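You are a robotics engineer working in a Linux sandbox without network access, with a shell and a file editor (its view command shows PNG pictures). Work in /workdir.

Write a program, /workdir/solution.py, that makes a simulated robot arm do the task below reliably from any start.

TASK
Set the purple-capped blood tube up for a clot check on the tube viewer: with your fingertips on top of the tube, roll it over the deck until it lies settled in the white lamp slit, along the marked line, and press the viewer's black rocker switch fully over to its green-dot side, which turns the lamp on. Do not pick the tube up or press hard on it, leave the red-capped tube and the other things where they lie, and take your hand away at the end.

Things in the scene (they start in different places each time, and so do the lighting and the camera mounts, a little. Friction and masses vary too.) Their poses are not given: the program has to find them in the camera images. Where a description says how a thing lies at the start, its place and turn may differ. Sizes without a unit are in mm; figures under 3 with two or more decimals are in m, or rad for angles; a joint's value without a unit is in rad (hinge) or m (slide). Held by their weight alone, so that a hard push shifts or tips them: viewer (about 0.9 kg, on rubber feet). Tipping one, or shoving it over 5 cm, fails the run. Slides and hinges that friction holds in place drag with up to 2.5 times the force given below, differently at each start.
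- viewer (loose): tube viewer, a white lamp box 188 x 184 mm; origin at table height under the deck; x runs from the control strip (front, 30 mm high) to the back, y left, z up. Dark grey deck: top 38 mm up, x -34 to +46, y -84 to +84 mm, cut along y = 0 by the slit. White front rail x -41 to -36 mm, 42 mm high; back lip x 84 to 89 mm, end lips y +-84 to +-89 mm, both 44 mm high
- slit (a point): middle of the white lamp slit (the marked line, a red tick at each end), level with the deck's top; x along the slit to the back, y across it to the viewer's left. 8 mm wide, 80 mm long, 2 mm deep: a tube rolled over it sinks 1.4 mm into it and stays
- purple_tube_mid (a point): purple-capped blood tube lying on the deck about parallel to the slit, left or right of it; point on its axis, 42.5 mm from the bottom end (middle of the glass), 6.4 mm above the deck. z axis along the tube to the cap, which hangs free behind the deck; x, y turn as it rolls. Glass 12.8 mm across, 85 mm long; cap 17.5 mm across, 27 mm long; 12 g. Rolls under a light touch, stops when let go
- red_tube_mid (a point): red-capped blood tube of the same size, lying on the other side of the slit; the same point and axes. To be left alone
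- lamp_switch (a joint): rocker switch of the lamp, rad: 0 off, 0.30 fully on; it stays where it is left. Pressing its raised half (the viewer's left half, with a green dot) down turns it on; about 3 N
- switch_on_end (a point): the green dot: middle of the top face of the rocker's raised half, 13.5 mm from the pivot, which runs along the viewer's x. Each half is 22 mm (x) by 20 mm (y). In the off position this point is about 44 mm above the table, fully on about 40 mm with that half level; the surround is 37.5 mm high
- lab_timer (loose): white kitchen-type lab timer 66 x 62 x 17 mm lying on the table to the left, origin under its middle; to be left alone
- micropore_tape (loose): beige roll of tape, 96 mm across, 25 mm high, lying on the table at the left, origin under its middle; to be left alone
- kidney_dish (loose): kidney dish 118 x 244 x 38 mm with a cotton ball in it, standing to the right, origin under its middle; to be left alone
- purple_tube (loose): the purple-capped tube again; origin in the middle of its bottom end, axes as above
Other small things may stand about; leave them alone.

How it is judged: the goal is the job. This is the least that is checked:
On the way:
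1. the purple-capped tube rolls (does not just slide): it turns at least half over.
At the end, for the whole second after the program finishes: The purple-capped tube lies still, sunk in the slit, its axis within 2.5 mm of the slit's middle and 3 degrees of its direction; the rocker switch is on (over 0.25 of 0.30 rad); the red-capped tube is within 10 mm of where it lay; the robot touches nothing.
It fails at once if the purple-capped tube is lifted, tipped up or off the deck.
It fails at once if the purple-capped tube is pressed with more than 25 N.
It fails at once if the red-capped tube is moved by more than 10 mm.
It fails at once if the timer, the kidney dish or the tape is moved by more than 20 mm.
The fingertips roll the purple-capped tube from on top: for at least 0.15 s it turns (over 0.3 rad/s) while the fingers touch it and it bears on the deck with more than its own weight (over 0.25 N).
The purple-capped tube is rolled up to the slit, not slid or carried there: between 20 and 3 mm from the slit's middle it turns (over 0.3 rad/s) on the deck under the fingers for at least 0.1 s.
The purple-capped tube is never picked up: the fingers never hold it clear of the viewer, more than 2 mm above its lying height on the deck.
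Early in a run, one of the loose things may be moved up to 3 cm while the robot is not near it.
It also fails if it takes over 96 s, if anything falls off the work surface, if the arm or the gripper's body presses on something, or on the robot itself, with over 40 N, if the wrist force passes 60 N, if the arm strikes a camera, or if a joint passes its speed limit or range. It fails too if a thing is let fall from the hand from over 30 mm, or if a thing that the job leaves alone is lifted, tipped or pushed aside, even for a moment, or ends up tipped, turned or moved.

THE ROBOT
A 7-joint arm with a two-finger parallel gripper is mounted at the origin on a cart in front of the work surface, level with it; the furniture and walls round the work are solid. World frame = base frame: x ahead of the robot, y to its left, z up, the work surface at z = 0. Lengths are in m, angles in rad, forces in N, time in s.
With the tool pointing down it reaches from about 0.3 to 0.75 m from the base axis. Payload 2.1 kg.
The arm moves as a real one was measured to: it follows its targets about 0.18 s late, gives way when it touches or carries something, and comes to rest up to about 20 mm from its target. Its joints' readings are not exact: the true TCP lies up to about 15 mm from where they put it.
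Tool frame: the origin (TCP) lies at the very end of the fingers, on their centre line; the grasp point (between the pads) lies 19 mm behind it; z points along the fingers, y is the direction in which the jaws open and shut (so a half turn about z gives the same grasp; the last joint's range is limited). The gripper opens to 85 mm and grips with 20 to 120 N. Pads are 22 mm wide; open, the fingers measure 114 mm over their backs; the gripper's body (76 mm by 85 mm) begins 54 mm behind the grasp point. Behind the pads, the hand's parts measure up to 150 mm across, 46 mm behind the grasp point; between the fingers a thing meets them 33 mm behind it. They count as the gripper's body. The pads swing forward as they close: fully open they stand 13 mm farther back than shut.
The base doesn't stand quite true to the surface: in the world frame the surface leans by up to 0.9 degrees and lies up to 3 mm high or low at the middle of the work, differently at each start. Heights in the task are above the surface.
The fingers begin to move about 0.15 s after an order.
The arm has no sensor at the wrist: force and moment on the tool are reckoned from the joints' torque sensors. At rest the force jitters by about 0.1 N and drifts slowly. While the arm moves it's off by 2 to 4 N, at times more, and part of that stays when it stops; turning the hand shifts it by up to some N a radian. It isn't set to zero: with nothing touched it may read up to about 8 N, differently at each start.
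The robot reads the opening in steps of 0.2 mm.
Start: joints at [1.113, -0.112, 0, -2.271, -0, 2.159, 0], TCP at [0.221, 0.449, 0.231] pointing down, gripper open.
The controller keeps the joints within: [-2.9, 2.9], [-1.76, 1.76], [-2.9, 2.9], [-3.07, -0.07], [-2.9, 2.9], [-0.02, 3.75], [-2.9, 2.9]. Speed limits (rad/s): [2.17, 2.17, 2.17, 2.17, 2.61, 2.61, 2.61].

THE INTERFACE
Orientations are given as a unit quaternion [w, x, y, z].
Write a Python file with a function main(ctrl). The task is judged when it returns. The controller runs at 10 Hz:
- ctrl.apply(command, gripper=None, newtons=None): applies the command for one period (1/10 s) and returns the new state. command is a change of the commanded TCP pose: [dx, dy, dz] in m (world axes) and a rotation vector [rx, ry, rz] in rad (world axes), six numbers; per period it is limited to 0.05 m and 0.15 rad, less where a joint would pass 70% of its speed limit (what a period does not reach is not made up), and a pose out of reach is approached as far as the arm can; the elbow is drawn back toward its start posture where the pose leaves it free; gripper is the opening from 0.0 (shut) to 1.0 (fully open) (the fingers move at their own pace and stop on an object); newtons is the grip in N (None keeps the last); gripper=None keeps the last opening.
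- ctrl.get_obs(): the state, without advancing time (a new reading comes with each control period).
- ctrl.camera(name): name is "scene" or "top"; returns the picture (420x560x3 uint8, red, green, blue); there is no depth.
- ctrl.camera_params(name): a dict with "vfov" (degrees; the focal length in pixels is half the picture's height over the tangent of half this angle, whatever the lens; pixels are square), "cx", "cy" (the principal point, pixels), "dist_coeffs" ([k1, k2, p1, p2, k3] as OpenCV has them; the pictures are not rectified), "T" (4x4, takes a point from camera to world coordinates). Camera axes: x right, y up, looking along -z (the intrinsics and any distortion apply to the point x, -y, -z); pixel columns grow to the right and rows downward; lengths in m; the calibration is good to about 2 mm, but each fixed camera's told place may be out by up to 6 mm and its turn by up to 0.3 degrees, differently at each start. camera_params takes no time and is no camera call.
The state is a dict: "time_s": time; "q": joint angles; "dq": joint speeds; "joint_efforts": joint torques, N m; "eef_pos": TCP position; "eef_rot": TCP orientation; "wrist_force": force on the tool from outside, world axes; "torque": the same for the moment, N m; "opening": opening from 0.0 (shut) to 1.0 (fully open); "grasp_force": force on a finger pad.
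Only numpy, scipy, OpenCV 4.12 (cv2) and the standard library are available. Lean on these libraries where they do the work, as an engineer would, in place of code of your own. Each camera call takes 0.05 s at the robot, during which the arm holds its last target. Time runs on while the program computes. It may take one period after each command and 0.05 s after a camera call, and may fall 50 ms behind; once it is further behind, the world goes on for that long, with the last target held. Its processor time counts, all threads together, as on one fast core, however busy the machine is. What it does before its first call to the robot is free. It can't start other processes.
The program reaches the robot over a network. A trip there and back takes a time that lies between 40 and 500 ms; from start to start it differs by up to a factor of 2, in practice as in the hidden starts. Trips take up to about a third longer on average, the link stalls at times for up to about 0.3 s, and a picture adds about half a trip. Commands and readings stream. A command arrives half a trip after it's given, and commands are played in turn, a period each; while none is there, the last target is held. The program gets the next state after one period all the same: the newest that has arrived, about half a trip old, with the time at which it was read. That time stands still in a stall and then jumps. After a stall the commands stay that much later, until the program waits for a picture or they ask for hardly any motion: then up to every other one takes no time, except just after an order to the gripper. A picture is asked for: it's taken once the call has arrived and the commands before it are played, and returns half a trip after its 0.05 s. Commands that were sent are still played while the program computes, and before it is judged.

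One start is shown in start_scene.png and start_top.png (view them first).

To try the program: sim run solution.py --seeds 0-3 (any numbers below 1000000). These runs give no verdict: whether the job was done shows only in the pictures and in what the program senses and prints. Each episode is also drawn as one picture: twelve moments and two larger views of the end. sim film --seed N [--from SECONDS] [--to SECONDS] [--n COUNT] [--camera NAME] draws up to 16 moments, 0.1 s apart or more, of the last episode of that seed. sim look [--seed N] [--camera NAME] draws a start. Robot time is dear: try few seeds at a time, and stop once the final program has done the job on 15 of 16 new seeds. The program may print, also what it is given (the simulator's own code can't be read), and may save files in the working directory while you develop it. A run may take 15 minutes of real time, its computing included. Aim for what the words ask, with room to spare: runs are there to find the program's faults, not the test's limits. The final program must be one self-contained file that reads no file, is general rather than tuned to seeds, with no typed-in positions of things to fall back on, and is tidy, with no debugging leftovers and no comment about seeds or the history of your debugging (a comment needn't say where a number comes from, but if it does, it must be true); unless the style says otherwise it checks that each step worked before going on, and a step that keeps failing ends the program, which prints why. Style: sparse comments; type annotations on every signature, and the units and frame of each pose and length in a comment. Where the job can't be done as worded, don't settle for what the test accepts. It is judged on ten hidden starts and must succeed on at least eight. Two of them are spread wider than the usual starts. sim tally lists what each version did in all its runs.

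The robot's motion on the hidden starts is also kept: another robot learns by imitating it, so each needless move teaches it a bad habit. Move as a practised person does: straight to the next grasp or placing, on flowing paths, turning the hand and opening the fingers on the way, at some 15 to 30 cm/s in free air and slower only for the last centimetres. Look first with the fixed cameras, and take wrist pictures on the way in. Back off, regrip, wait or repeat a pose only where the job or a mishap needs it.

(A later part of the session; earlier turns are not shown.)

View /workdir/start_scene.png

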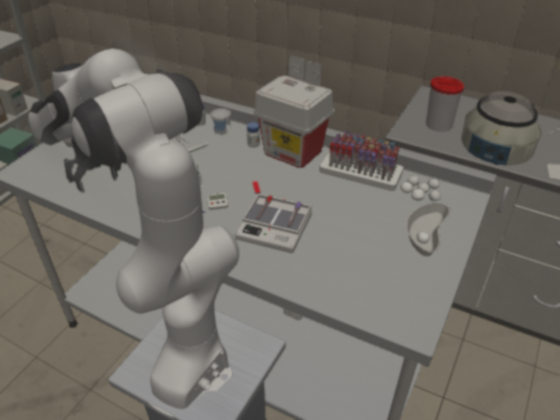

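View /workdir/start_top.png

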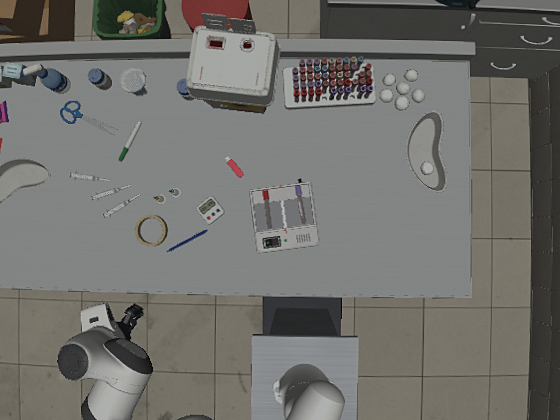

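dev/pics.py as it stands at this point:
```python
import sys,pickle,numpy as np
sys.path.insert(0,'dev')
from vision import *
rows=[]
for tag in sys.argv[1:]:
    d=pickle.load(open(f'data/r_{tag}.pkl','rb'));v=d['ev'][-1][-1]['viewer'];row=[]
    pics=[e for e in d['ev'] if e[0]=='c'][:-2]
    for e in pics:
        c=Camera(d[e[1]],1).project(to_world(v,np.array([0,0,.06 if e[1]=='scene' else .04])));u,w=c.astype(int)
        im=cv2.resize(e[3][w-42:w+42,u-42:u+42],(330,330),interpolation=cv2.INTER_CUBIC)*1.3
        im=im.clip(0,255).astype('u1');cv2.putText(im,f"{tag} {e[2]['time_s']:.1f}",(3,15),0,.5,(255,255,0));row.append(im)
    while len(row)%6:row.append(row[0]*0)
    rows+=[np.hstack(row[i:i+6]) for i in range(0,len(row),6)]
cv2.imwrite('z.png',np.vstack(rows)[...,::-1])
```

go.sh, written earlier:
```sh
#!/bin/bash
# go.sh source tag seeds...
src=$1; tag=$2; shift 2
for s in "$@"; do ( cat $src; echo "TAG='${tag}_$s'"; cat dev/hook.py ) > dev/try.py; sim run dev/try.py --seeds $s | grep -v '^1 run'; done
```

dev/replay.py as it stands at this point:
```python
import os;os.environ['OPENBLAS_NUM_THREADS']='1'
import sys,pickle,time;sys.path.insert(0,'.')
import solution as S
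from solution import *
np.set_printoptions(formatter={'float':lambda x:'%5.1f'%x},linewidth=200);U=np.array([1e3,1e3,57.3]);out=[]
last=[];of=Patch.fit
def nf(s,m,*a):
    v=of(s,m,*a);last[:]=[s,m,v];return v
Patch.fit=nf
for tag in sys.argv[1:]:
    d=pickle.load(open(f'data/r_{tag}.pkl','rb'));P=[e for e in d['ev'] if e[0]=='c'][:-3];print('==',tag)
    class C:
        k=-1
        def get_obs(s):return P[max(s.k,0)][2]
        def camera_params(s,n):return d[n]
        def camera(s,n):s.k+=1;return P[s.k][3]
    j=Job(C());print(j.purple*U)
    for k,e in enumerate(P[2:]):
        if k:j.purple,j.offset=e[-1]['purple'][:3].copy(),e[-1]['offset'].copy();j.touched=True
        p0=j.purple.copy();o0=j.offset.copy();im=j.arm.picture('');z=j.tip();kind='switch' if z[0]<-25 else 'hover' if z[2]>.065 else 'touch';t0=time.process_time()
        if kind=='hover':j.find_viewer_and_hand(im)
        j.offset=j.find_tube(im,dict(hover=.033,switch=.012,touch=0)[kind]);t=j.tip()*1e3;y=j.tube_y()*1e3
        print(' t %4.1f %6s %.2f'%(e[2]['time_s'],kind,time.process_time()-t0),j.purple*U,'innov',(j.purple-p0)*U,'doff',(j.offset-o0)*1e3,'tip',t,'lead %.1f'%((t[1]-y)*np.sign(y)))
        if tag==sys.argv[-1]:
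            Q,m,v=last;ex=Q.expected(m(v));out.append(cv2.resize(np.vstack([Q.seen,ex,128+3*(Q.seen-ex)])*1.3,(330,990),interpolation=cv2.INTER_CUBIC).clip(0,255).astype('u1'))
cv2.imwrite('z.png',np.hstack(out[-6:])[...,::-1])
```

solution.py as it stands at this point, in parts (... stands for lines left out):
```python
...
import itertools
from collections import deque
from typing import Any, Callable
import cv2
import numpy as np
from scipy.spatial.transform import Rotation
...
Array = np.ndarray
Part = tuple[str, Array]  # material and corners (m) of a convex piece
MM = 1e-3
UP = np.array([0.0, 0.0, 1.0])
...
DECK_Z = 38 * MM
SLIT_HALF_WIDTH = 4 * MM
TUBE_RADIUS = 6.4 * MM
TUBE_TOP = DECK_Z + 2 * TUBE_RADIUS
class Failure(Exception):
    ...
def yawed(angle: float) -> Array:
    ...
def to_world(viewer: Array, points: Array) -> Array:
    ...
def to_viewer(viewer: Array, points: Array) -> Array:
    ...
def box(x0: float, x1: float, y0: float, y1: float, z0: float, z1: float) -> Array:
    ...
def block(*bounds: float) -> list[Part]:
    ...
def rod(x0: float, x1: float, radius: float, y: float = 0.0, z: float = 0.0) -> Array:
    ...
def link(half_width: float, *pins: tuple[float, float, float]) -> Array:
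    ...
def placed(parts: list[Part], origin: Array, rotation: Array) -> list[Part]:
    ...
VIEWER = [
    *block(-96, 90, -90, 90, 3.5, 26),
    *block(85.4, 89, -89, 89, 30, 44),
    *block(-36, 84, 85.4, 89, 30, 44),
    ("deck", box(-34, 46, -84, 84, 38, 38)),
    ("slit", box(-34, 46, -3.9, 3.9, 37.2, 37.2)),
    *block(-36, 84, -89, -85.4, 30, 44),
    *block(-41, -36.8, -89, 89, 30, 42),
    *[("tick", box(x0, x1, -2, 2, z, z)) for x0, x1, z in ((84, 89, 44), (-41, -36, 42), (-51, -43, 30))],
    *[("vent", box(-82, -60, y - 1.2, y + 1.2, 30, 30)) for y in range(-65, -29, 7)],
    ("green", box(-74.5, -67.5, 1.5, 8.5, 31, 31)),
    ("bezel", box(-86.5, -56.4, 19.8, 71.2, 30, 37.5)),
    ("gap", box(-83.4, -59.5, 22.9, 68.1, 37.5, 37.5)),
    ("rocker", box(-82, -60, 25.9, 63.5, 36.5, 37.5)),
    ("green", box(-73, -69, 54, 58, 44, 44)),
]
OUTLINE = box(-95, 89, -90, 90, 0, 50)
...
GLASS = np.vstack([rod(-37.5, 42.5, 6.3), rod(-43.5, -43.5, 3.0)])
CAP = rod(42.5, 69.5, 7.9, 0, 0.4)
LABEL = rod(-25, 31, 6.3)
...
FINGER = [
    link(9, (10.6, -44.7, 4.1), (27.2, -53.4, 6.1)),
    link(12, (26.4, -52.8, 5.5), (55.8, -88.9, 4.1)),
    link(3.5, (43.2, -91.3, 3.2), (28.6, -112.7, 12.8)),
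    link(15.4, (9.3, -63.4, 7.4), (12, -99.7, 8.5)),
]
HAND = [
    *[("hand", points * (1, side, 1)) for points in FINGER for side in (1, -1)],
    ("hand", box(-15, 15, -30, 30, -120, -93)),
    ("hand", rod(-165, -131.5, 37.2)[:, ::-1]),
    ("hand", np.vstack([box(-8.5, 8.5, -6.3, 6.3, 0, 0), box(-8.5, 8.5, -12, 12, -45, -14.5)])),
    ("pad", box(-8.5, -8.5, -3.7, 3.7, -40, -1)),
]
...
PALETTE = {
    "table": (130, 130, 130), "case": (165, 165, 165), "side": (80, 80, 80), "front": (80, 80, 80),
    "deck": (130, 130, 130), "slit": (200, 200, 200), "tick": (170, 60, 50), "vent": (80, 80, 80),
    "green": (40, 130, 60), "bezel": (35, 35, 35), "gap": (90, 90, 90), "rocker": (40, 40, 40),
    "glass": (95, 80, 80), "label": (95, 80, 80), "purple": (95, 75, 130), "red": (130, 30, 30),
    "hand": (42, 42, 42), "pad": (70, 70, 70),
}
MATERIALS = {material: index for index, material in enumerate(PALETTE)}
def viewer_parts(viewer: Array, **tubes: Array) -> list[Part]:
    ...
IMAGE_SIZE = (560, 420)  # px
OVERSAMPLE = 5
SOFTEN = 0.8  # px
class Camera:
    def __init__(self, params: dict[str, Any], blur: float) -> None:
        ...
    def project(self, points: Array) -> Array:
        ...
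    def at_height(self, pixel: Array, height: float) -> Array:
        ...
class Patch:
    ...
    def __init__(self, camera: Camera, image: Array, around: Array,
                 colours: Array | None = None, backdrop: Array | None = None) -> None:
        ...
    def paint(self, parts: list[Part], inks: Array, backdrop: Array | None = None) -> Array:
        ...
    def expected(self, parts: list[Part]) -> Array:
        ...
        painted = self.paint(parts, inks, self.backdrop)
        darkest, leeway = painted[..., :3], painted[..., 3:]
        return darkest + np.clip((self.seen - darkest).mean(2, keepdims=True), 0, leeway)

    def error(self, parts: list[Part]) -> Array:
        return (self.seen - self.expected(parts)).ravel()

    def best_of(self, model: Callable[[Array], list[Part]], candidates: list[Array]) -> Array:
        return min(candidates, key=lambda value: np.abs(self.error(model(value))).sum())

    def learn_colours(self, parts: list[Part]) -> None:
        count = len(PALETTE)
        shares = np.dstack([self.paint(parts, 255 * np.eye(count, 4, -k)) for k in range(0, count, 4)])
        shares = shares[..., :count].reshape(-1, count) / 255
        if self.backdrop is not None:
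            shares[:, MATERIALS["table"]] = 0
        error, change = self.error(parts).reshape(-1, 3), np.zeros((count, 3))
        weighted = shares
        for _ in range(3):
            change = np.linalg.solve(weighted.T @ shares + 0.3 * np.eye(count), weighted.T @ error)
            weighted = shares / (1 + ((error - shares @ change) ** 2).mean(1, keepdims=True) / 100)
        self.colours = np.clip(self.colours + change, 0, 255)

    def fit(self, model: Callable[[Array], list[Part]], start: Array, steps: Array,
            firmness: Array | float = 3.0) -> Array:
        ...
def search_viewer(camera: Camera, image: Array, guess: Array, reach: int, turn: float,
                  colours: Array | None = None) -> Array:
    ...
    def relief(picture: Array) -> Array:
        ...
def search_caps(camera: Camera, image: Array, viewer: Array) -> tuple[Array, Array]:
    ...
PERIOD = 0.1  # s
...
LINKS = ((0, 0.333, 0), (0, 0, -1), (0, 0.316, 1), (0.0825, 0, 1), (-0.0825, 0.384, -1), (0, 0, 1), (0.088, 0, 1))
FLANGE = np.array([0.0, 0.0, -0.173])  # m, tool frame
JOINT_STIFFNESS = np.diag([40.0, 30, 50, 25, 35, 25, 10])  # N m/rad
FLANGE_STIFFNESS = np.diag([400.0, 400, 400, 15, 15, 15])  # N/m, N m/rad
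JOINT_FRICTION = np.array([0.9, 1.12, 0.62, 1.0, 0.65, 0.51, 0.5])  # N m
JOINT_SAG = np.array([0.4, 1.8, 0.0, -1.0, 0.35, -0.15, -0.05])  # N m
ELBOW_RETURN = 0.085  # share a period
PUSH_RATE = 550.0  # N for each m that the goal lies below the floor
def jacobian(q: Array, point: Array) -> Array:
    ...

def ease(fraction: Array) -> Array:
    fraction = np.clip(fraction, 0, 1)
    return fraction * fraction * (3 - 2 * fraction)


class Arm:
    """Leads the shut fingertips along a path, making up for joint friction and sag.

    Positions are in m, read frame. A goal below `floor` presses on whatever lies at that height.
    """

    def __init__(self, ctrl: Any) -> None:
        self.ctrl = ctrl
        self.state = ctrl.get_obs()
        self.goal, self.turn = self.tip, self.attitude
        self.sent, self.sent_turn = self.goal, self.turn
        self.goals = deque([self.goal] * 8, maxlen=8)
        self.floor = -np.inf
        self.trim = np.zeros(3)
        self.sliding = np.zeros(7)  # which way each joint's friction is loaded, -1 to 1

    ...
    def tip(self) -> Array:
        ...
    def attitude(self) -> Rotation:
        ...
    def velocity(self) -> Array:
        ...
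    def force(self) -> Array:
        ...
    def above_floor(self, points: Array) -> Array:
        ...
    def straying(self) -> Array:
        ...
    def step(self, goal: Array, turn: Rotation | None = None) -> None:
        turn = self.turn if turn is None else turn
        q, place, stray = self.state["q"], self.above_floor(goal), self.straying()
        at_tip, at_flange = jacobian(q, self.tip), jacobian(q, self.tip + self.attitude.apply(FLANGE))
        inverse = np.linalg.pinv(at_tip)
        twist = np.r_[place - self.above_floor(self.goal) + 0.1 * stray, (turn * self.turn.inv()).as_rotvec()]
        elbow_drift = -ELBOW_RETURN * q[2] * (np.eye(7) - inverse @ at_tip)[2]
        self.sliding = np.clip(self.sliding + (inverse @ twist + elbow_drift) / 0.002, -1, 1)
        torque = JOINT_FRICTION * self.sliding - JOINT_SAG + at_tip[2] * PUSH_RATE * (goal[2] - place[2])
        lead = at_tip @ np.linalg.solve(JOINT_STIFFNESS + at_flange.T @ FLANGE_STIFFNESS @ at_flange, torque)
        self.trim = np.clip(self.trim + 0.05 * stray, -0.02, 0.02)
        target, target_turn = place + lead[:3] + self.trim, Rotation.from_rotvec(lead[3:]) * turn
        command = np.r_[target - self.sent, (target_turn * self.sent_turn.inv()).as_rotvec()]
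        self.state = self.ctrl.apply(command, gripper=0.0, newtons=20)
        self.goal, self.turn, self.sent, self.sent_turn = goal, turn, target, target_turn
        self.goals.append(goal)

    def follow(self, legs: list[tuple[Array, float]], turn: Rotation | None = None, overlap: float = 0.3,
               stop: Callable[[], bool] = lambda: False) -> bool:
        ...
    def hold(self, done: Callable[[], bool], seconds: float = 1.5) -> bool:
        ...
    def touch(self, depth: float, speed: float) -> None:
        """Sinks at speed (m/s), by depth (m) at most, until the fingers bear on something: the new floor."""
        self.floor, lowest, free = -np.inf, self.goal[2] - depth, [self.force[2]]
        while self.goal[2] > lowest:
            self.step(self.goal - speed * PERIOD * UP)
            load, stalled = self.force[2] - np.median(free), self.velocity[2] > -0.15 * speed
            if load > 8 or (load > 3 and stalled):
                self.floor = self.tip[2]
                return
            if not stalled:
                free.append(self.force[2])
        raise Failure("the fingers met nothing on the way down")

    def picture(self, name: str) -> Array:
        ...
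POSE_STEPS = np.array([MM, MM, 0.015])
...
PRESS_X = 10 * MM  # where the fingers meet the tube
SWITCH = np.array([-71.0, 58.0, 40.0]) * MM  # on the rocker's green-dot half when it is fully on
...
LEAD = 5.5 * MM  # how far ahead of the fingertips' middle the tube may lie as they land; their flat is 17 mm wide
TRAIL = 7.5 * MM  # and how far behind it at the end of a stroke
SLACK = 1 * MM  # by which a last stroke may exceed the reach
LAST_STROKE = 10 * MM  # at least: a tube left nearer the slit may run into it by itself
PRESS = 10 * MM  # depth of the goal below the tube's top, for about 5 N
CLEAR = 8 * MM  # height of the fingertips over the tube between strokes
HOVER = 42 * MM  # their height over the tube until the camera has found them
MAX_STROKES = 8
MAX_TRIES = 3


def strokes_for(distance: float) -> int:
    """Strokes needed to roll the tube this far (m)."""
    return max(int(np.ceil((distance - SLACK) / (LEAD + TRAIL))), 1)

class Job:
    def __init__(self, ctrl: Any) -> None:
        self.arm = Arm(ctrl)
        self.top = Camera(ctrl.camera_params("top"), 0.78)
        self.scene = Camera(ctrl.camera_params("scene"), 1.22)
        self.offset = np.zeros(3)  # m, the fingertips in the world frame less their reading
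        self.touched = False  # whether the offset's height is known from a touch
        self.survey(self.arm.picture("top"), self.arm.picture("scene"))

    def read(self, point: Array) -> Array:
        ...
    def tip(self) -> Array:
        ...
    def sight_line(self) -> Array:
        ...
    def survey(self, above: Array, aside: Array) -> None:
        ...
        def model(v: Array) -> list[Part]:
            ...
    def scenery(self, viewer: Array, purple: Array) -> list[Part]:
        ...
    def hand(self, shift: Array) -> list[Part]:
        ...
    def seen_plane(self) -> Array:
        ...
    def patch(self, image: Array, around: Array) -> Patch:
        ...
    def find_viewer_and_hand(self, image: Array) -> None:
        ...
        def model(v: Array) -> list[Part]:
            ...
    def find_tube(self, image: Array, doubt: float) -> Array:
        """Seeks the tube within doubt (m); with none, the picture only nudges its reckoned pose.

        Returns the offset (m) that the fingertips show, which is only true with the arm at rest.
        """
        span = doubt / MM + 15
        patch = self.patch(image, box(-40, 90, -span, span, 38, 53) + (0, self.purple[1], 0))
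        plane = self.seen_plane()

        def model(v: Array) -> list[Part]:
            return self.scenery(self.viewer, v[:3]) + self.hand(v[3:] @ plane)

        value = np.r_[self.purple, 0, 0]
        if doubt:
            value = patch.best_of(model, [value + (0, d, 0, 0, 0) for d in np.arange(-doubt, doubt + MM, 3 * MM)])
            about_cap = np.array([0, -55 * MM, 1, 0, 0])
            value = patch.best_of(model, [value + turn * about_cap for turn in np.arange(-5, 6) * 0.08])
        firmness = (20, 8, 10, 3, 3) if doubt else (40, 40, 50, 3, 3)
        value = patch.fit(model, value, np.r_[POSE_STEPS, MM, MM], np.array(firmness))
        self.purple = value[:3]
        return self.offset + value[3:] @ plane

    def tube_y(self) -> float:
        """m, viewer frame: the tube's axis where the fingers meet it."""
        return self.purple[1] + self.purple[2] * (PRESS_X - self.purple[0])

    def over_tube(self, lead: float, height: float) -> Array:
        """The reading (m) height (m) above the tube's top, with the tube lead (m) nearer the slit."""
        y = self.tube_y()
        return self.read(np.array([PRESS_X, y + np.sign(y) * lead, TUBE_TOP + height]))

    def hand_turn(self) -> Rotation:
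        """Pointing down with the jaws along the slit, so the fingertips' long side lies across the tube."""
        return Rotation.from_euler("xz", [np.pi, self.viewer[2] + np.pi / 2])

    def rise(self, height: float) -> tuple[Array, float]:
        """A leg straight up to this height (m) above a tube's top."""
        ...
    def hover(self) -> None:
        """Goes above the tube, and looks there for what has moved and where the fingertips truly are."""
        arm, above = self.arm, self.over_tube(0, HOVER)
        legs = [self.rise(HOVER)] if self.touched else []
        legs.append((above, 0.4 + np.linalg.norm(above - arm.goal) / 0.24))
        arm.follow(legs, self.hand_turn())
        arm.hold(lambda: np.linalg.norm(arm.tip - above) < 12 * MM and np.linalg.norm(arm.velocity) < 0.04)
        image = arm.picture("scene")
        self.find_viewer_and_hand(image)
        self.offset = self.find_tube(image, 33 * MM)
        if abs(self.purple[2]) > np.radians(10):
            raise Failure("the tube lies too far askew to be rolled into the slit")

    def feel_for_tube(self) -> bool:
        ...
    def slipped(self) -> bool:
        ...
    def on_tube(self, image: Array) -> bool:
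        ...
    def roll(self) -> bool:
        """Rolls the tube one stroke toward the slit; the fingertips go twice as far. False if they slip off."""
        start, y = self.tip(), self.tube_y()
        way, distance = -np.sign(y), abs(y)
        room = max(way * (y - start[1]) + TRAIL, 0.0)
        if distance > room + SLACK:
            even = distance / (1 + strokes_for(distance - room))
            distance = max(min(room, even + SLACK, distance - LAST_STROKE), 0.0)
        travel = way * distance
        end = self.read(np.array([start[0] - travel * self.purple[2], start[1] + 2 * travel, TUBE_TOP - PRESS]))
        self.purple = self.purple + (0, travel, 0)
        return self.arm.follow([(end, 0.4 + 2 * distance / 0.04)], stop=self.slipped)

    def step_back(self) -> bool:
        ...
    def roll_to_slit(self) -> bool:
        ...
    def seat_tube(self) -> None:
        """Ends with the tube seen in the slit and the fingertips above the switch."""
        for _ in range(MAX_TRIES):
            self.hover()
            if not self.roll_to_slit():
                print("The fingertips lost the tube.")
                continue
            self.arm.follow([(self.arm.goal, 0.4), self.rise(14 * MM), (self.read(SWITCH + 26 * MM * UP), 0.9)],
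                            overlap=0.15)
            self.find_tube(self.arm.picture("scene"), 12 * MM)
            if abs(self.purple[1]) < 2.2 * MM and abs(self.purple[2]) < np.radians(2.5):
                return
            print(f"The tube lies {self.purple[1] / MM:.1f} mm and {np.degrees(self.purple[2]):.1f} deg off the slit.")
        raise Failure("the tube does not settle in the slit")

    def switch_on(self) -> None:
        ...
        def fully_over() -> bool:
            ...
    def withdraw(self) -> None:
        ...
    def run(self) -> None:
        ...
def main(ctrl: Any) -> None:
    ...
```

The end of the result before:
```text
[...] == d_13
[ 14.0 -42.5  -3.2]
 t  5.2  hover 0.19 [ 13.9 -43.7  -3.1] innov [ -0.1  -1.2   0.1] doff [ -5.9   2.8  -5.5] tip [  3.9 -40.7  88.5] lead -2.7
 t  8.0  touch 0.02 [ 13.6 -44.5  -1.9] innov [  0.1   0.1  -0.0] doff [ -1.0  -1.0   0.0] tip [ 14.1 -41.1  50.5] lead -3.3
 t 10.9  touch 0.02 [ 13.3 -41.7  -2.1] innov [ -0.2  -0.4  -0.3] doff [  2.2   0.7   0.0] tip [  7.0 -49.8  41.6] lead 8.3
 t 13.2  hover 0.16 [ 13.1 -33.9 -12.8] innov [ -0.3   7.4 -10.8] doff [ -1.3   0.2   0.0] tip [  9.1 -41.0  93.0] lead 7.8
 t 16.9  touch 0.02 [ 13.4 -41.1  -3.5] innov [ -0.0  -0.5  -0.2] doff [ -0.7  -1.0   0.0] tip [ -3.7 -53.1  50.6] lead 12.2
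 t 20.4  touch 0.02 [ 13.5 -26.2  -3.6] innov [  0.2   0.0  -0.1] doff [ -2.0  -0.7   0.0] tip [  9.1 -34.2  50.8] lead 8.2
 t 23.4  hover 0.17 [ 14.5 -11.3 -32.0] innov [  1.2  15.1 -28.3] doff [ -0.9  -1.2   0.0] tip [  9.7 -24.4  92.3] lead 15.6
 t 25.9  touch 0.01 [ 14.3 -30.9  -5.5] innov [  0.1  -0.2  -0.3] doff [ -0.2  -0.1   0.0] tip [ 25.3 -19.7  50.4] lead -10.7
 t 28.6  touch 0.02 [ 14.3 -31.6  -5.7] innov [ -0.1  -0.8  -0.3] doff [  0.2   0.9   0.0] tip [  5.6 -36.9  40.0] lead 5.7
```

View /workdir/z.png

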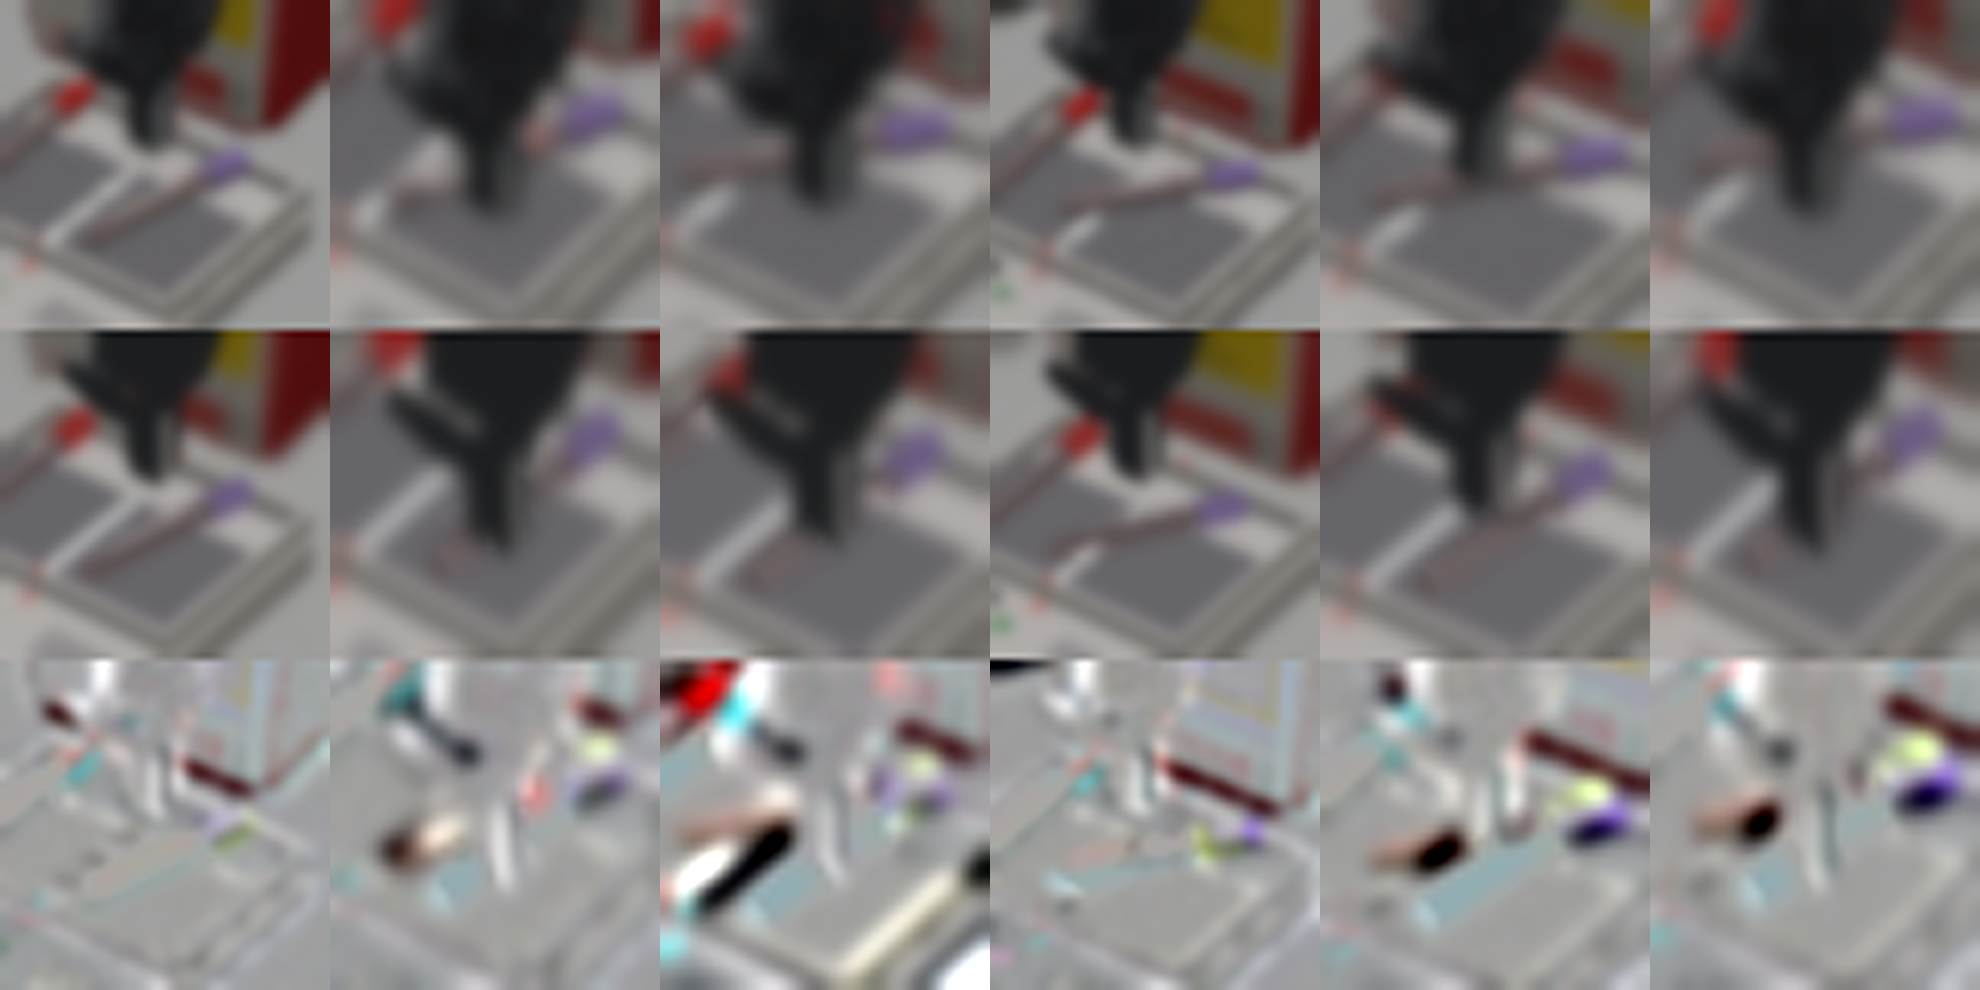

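```bash
cd /workdir; cat > dev/ed.py <<'E'
def rep(s,L):
    for a,b in L:
        assert a in s,a
        s=s.replace(a,b)
    return s
def cut(s,a,b,new):
    i=s.index(a);j=s.index(b,i);return s[:i]+new+s[j:]
E
python3 - <<'E'
import sys;sys.path.insert(0,'dev')
from ed import *
s=open('dev/part1.py').read()
s=cut(s,"    def best_of","    def learn_colours",'''    def best_of(self, model: Callable[[Array], list[Part]], candidates: list[Array], shading: float = 1.0) -> Array:
        """With less shading, errors of brightness count for less and those of hue decide."""
        def misfit(value: Array) -> float:
            error = self.error(model(value)).reshape(-1, 3)
            return np.abs(error - (1 - shading) * error.mean(1, keepdims=True)).sum()

        return min(candidates, key=misfit)

''')
open('dev/part1.py','w').write(s)
s=open('dev/part2.py').read()
s=cut(s,"        value = np.r_[self.purple, 0, 0]\n","        self.purple = value[:3]",'''        value = np.r_[self.purple, 0, 0]
        if doubt:
            sideways, about_cap = np.array([0, 1, 0, 0, 0]), np.array([0, -55 * MM, 1, 0, 0])
            value = patch.best_of(model, [value + d * sideways for d in np.arange(-doubt, doubt + MM, 3 * MM)], 0.1)
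            value = patch.best_of(model, [value + turn * about_cap for turn in np.arange(-5, 6) * 0.1], 0.1)
        firmness = (30, 15, 15, 3, 3) if doubt else (40, 40, 50, 3, 3)
        value = patch.fit(model, value, np.r_[POSE_STEPS, MM, MM], np.array(firmness))
''')
s=rep(s,[("        self.floor = -np.inf\n","        self.opening = 0.0\n        self.floor = -np.inf\n        self.lowest = np.inf  # height of the tip since this was last reset\n"),
("gripper=0.0, newtons=20)\n","gripper=self.opening, newtons=20)\n        self.lowest = min(self.lowest, self.tip[2])\n"),
("self.floor, lowest, free = -np.inf, self.goal[2] - depth, [self.force[2]]\n        while self.goal[2] > lowest:","self.floor, limit, free = -np.inf, self.goal[2] - depth, [self.force[2]]\n        while self.goal[2] > limit:"),
("Leads the shut fingertips","Leads the fingertips"),
("""        if abs(self.purple[2]) > np.radians(10):
            raise Failure("the tube lies too far askew to be rolled into the slit")
""",'''
    def straighten(self) -> None:
        """Turns a skewed tube parallel to the slit, under fingertips spread along it."""
        arm, near = self.arm, self.over_tube(0, 14 * MM)
        arm.opening = 0.45
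        arm.follow([(near, 1.0)], self.hand_turn(self.purple[2]))
        arm.touch(55 * MM, 0.02)
        arm.follow([(arm.goal, 0.6 + 2 * abs(self.purple[2]))], self.hand_turn())
        arm.follow([(arm.goal, 0.4), self.rise(20 * MM)], overlap=0)
        arm.opening = 0.0
        self.purple = np.array([self.purple[0], self.tube_y(), 0.0])
'''),
("def hand_turn(self)","def hand_turn(self, skew: float = 0.0)"),("self.viewer[2] + np.pi / 2]","self.viewer[2] + skew + np.pi / 2]"),
("        self.purple = self.purple + (0, travel, 0)\n","        self.purple = self.purple + (0, travel, 0)\n        self.stroke_height = self.arm.lowest = self.arm.tip[2]\n"),
("        self.touched = False ","        self.stroke_height = 0.0  # m, read frame: of the fingertips as the latest stroke began\n        self.touched = False "),
("            self.hover()\n","            self.hover()\n            if abs(self.purple[2]) > MAX_SKEW:\n                self.straighten()\n                continue\n"),
("MAX_STROKES = 8\nMAX_TRIES = 3","MAX_SKEW = np.radians(6)  # that the slit takes out by itself\nMAX_STROKES = 8\nMAX_TRIES = 5"),
("""            if abs(self.purple[1]) < 2.2 * MM and abs(self.purple[2]) < np.radians(2.5):
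""","""            felt_sinking = self.stroke_height - self.arm.lowest > 0.9 * MM
            allowed = 4.0 if felt_sinking else 2.2  # mm and degrees, as the scene camera sees them
            if abs(self.purple[1]) < allowed * MM and abs(self.purple[2]) < np.radians(allowed):
""")])
open('dev/part2.py','w').write(s)
E
cat dev/part1.py dev/part2.py > solution.py; sed -i "s/kind='switch' if z\[0\]<-25/kind='switch' if to_viewer(j.viewer,j.arm.tip+j.offset)[0]<-.025/" dev/replay.py; python3 dev/replay.py c_9 c_0 c_1 d_60 d_91 d_13 | grep -v touch; python3 dev/rep.py b_7 c_9 c_0 c_1 d_60 d_91 | grep END | cut -c1-40
(cat solution.py; cat <<'E'

def run(self):
    arm=self.arm;U=(1e3,1e3,57.3);np.set_printoptions(precision=1,suppress=True)
    self.hover();print('before',self.purple*U);a=np.radians(7)*np.sign(self.purple[2])
    ht=self.hand_turn
    self.hand_turn=lambda skew=None:ht(a if skew is None else skew)
    self.straighten();del self.hand_turn;self.purple[2]=a
    self.hover();print('after twist',self.purple*U)
    print(self.feel_for_tube(),self.tip()*1e3,self.purple*U)
    for w in (1,-1):
        s=self.tip();y=self.tube_y();L=[]
        goal=self.read(np.array([s[0],s[1]+2*(y-s[1]+w*.0102),TUBE_TOP-PRESS]))
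        def rec():
            t=self.tip();L.append('%.1f:%.2f'%((y+(t[1]-s[1])/2-t[1])*1e3,t[2]*1e3));return False
        arm.follow([(goal,2.5),(goal,.6)],overlap=0,stop=rec);print(' '.join(L));self.purple[1]+=(self.tip()[1]-s[1])/2
    self.step_back();print('at',self.purple*U)
    for _ in range(7):
        self.roll()
        if abs(self.tube_y())<SLACK:break
        print(self.step_back(),self.purple*U)
    arm.follow([(arm.goal,.4),self.rise(.014)],overlap=.15);self.withdraw();print('sink',(self.stroke_height-arm.lowest)*1e3)
Job.run=run
E
) > dev/edge.py; dev/go.sh dev/edge.py f 0; python3 dev/rep.py f_0; python3 dev/pics.py f_0
```

View /workdir/z.png

```text
== c_9
[ 13.5  56.9   2.9]
 t  5.0  hover 0.21 [ 13.2  56.3   2.7] innov [ -0.3  -0.6  -0.2] doff [ -8.7   8.7  -6.9] tip [  2.8  68.5  86.8] lead 12.4
 t 23.2 switch 0.10 [ 12.7  -0.0   1.3] innov [  0.3  -0.1  -0.9] doff [  5.0  -5.1   0.0] tip [-65.0  53.6  67.1] lead -53.6
== c_0
[ 13.3 -40.1   1.6]
 t  5.9  hover 0.28 [ 13.0 -40.3   1.4] innov [ -0.3  -0.1  -0.2] doff [ -7.5   2.6  -7.9] tip [  0.9 -40.9  86.3] lead 0.6
 t 22.1 switch 0.09 [ 14.1  -1.7   0.7] innov [ -0.0  -1.9  -2.0] doff [  4.2  -2.1   0.0] tip [-66.8  64.2  67.2] lead -66.0
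== c_1
[ 12.3 -55.4  -0.9]
 t  5.5  hover 0.18 [ 12.1 -56.0  -1.1] innov [ -0.3  -0.6  -0.2] doff [ -5.6   4.3  -3.9] tip [  7.5 -50.0  90.2] lead -5.9
 t 28.1 switch 0.08 [ 13.9   0.6  -0.6] innov [  0.4   0.7  -0.2] doff [  6.6  -3.9   0.0] tip [-66.3  56.2  68.4] lead 55.5
== d_60
[ 10.4 -48.9   3.5]
 t  6.2  hover 0.26 [ 10.5 -48.1   3.9] innov [  0.0   0.7   0.4] doff [ -7.4   2.8  -7.6] tip [  2.5 -40.5  85.9] lead -7.6
 t 23.1 switch 0.11 [ 10.0  -0.1   0.4] innov [ -0.4  -0.1  -2.7] doff [  6.3  -5.6   0.0] tip [-67.5  51.4  68.6] lead -51.5
== d_91
[ 13.2  56.0   3.3]
 t  4.2  hover 0.30 [ 13.0  55.1   3.3] innov [ -0.2  -0.9  -0.0] doff [ -9.6   3.5  -7.3] tip [  1.9  59.2  88.2] lead 4.3
 t 25.0 switch 0.15 [ 13.0  -3.5   1.7] innov [  0.2  -3.7  -1.6] doff [ 15.9  -0.8   0.0] tip [-56.2  63.8  67.5] lead -67.4
 t 28.0  hover 0.32 [ 13.8  -2.3   0.6] innov [ -0.1   2.1  -2.3] doff [  1.0   0.8   0.0] tip [ 14.2  -7.2  93.0] lead 4.8
 t 34.3 switch 0.15 [ 13.7  -2.3   0.3] innov [ -0.0  -2.4  -1.5] doff [ 15.1  -1.0   0.0] tip [-57.8  64.5  67.0] lead -66.8
== d_13
[ 14.0 -42.5  -3.2]
 t  5.2  hover 0.25 [ 13.9 -43.4  -3.1] innov [ -0.0  -1.0   0.0] doff [ -5.9   2.7  -5.6] tip [  3.9 -40.8  88.4] lead -2.4
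 t 13.2  hover 0.23 [ 13.3 -32.6 -14.2] innov [ -0.2   8.7 -12.2] doff [ -1.3   0.2   0.0] tip [  9.1 -41.1  93.0] lead 9.2
 t 23.4  hover 0.25 [ 14.0 -10.7 -33.1] innov [  0.7  15.7 -29.5] doff [ -0.9  -1.1   0.0] tip [  9.7 -24.3  92.3] lead 16.0
 END top: purple [15.2 0.6 0.4] red move
 END top: purple [14.5 -0.1 0.2] red mov
 END top: purple [15.5 -0.6 -0.0] red mo
 END top: purple [15.6 0.8 -0.6] red mov
 END top: purple [8.9 -0.3 -0.2] red mov
 END top: purple [14.7 -0.0 0.4] red mov
seed 0: ran (42.96 s, 0.72 s of it while the program computed)
  peaks (forces smoothed over 0.04 s; joint_speed as a share of its limit): {'wrist_N': 14.09, 'joint_speed': 0.34}
  printed:
    before [ 12.9 -40.4   1.7]
    after twist [ 13.5 -38.1   0.7]
    True [ 11.7 -39.   50.4] [ 13.7 -38.6   0.7]
    0.3:50.39 0.3:50.41 0.3:50.39 0.3:50.39 0.3:50.28 0.3:50.29 0.3:50.27 0.2:50.28 0.1:50.26 -0.2:50.27 -0.4:50.23 -0.8:50.28 -1.6:50.32 -2.3:50.41 -2.5:50.43 -3.1:50.49 -4.2:50.58 -5.0:50.63 -5.3:50.66 -6.1:50.66 -7.4:50.53 -8.4:50.27 -9.5:49.84 -10.4:49.52 -10.6:47.17 -10.6:44.42 -10.4:39.20 -10.4:38.50 -10.5:38.88 -10.5:39.54 -10.5:39.65
    -10.6:39.77 -10.6:39.86 -10.6:39.95 -10.6:40.07 -10.6:40.15 -10.6:40.23 -10.5:40.26 -10.2:40.27 -9.5:40.27 -8.7:40.27 -7.8:40.29 -7.0:40.27 -6.3:40.27 -5.3:40.27 -3.5:39.91 -2.1:39.38 -1.2:39.28 0.5:39.73 1.7:40.14 3.0:40.33 3.2:40.31 4.0:40.22 4.9:40.05 5.7:40.09 7.3:40.20 9.1:40.25 10.1:40.22 10.6:40.15 10.7:40.18 10.7:40.17 10.7:40.15
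    at [ 13.5 -49.1   0.7]
    False [ 13.9 -40.9  -0.1]
    False [ 14.5 -33.4  -0.9]
    False [ 14.9 -23.6  -1.1]
    False [ 15.6 -13.1  -0.6]
    False [ 16.1 -11.6   0.2]
    sink 0.0
    The tube lies in the slit and the lamp is on.
seed 0 drawn, picture: /workdir/pics/film_13_0.png
== f_0 viewer [599.2 -123.2 -20.2] -> [599.2 -123.4 -20.3] tube [13.3 -40.1 1.6]
 END top: purple [22.9 -73.5 35.7] red moved [0.2 0.0] viewer moved [0.1 -0.0 0.1] tube-z last 42.7 min 38.5 switch None looks 9 T 39.8
```

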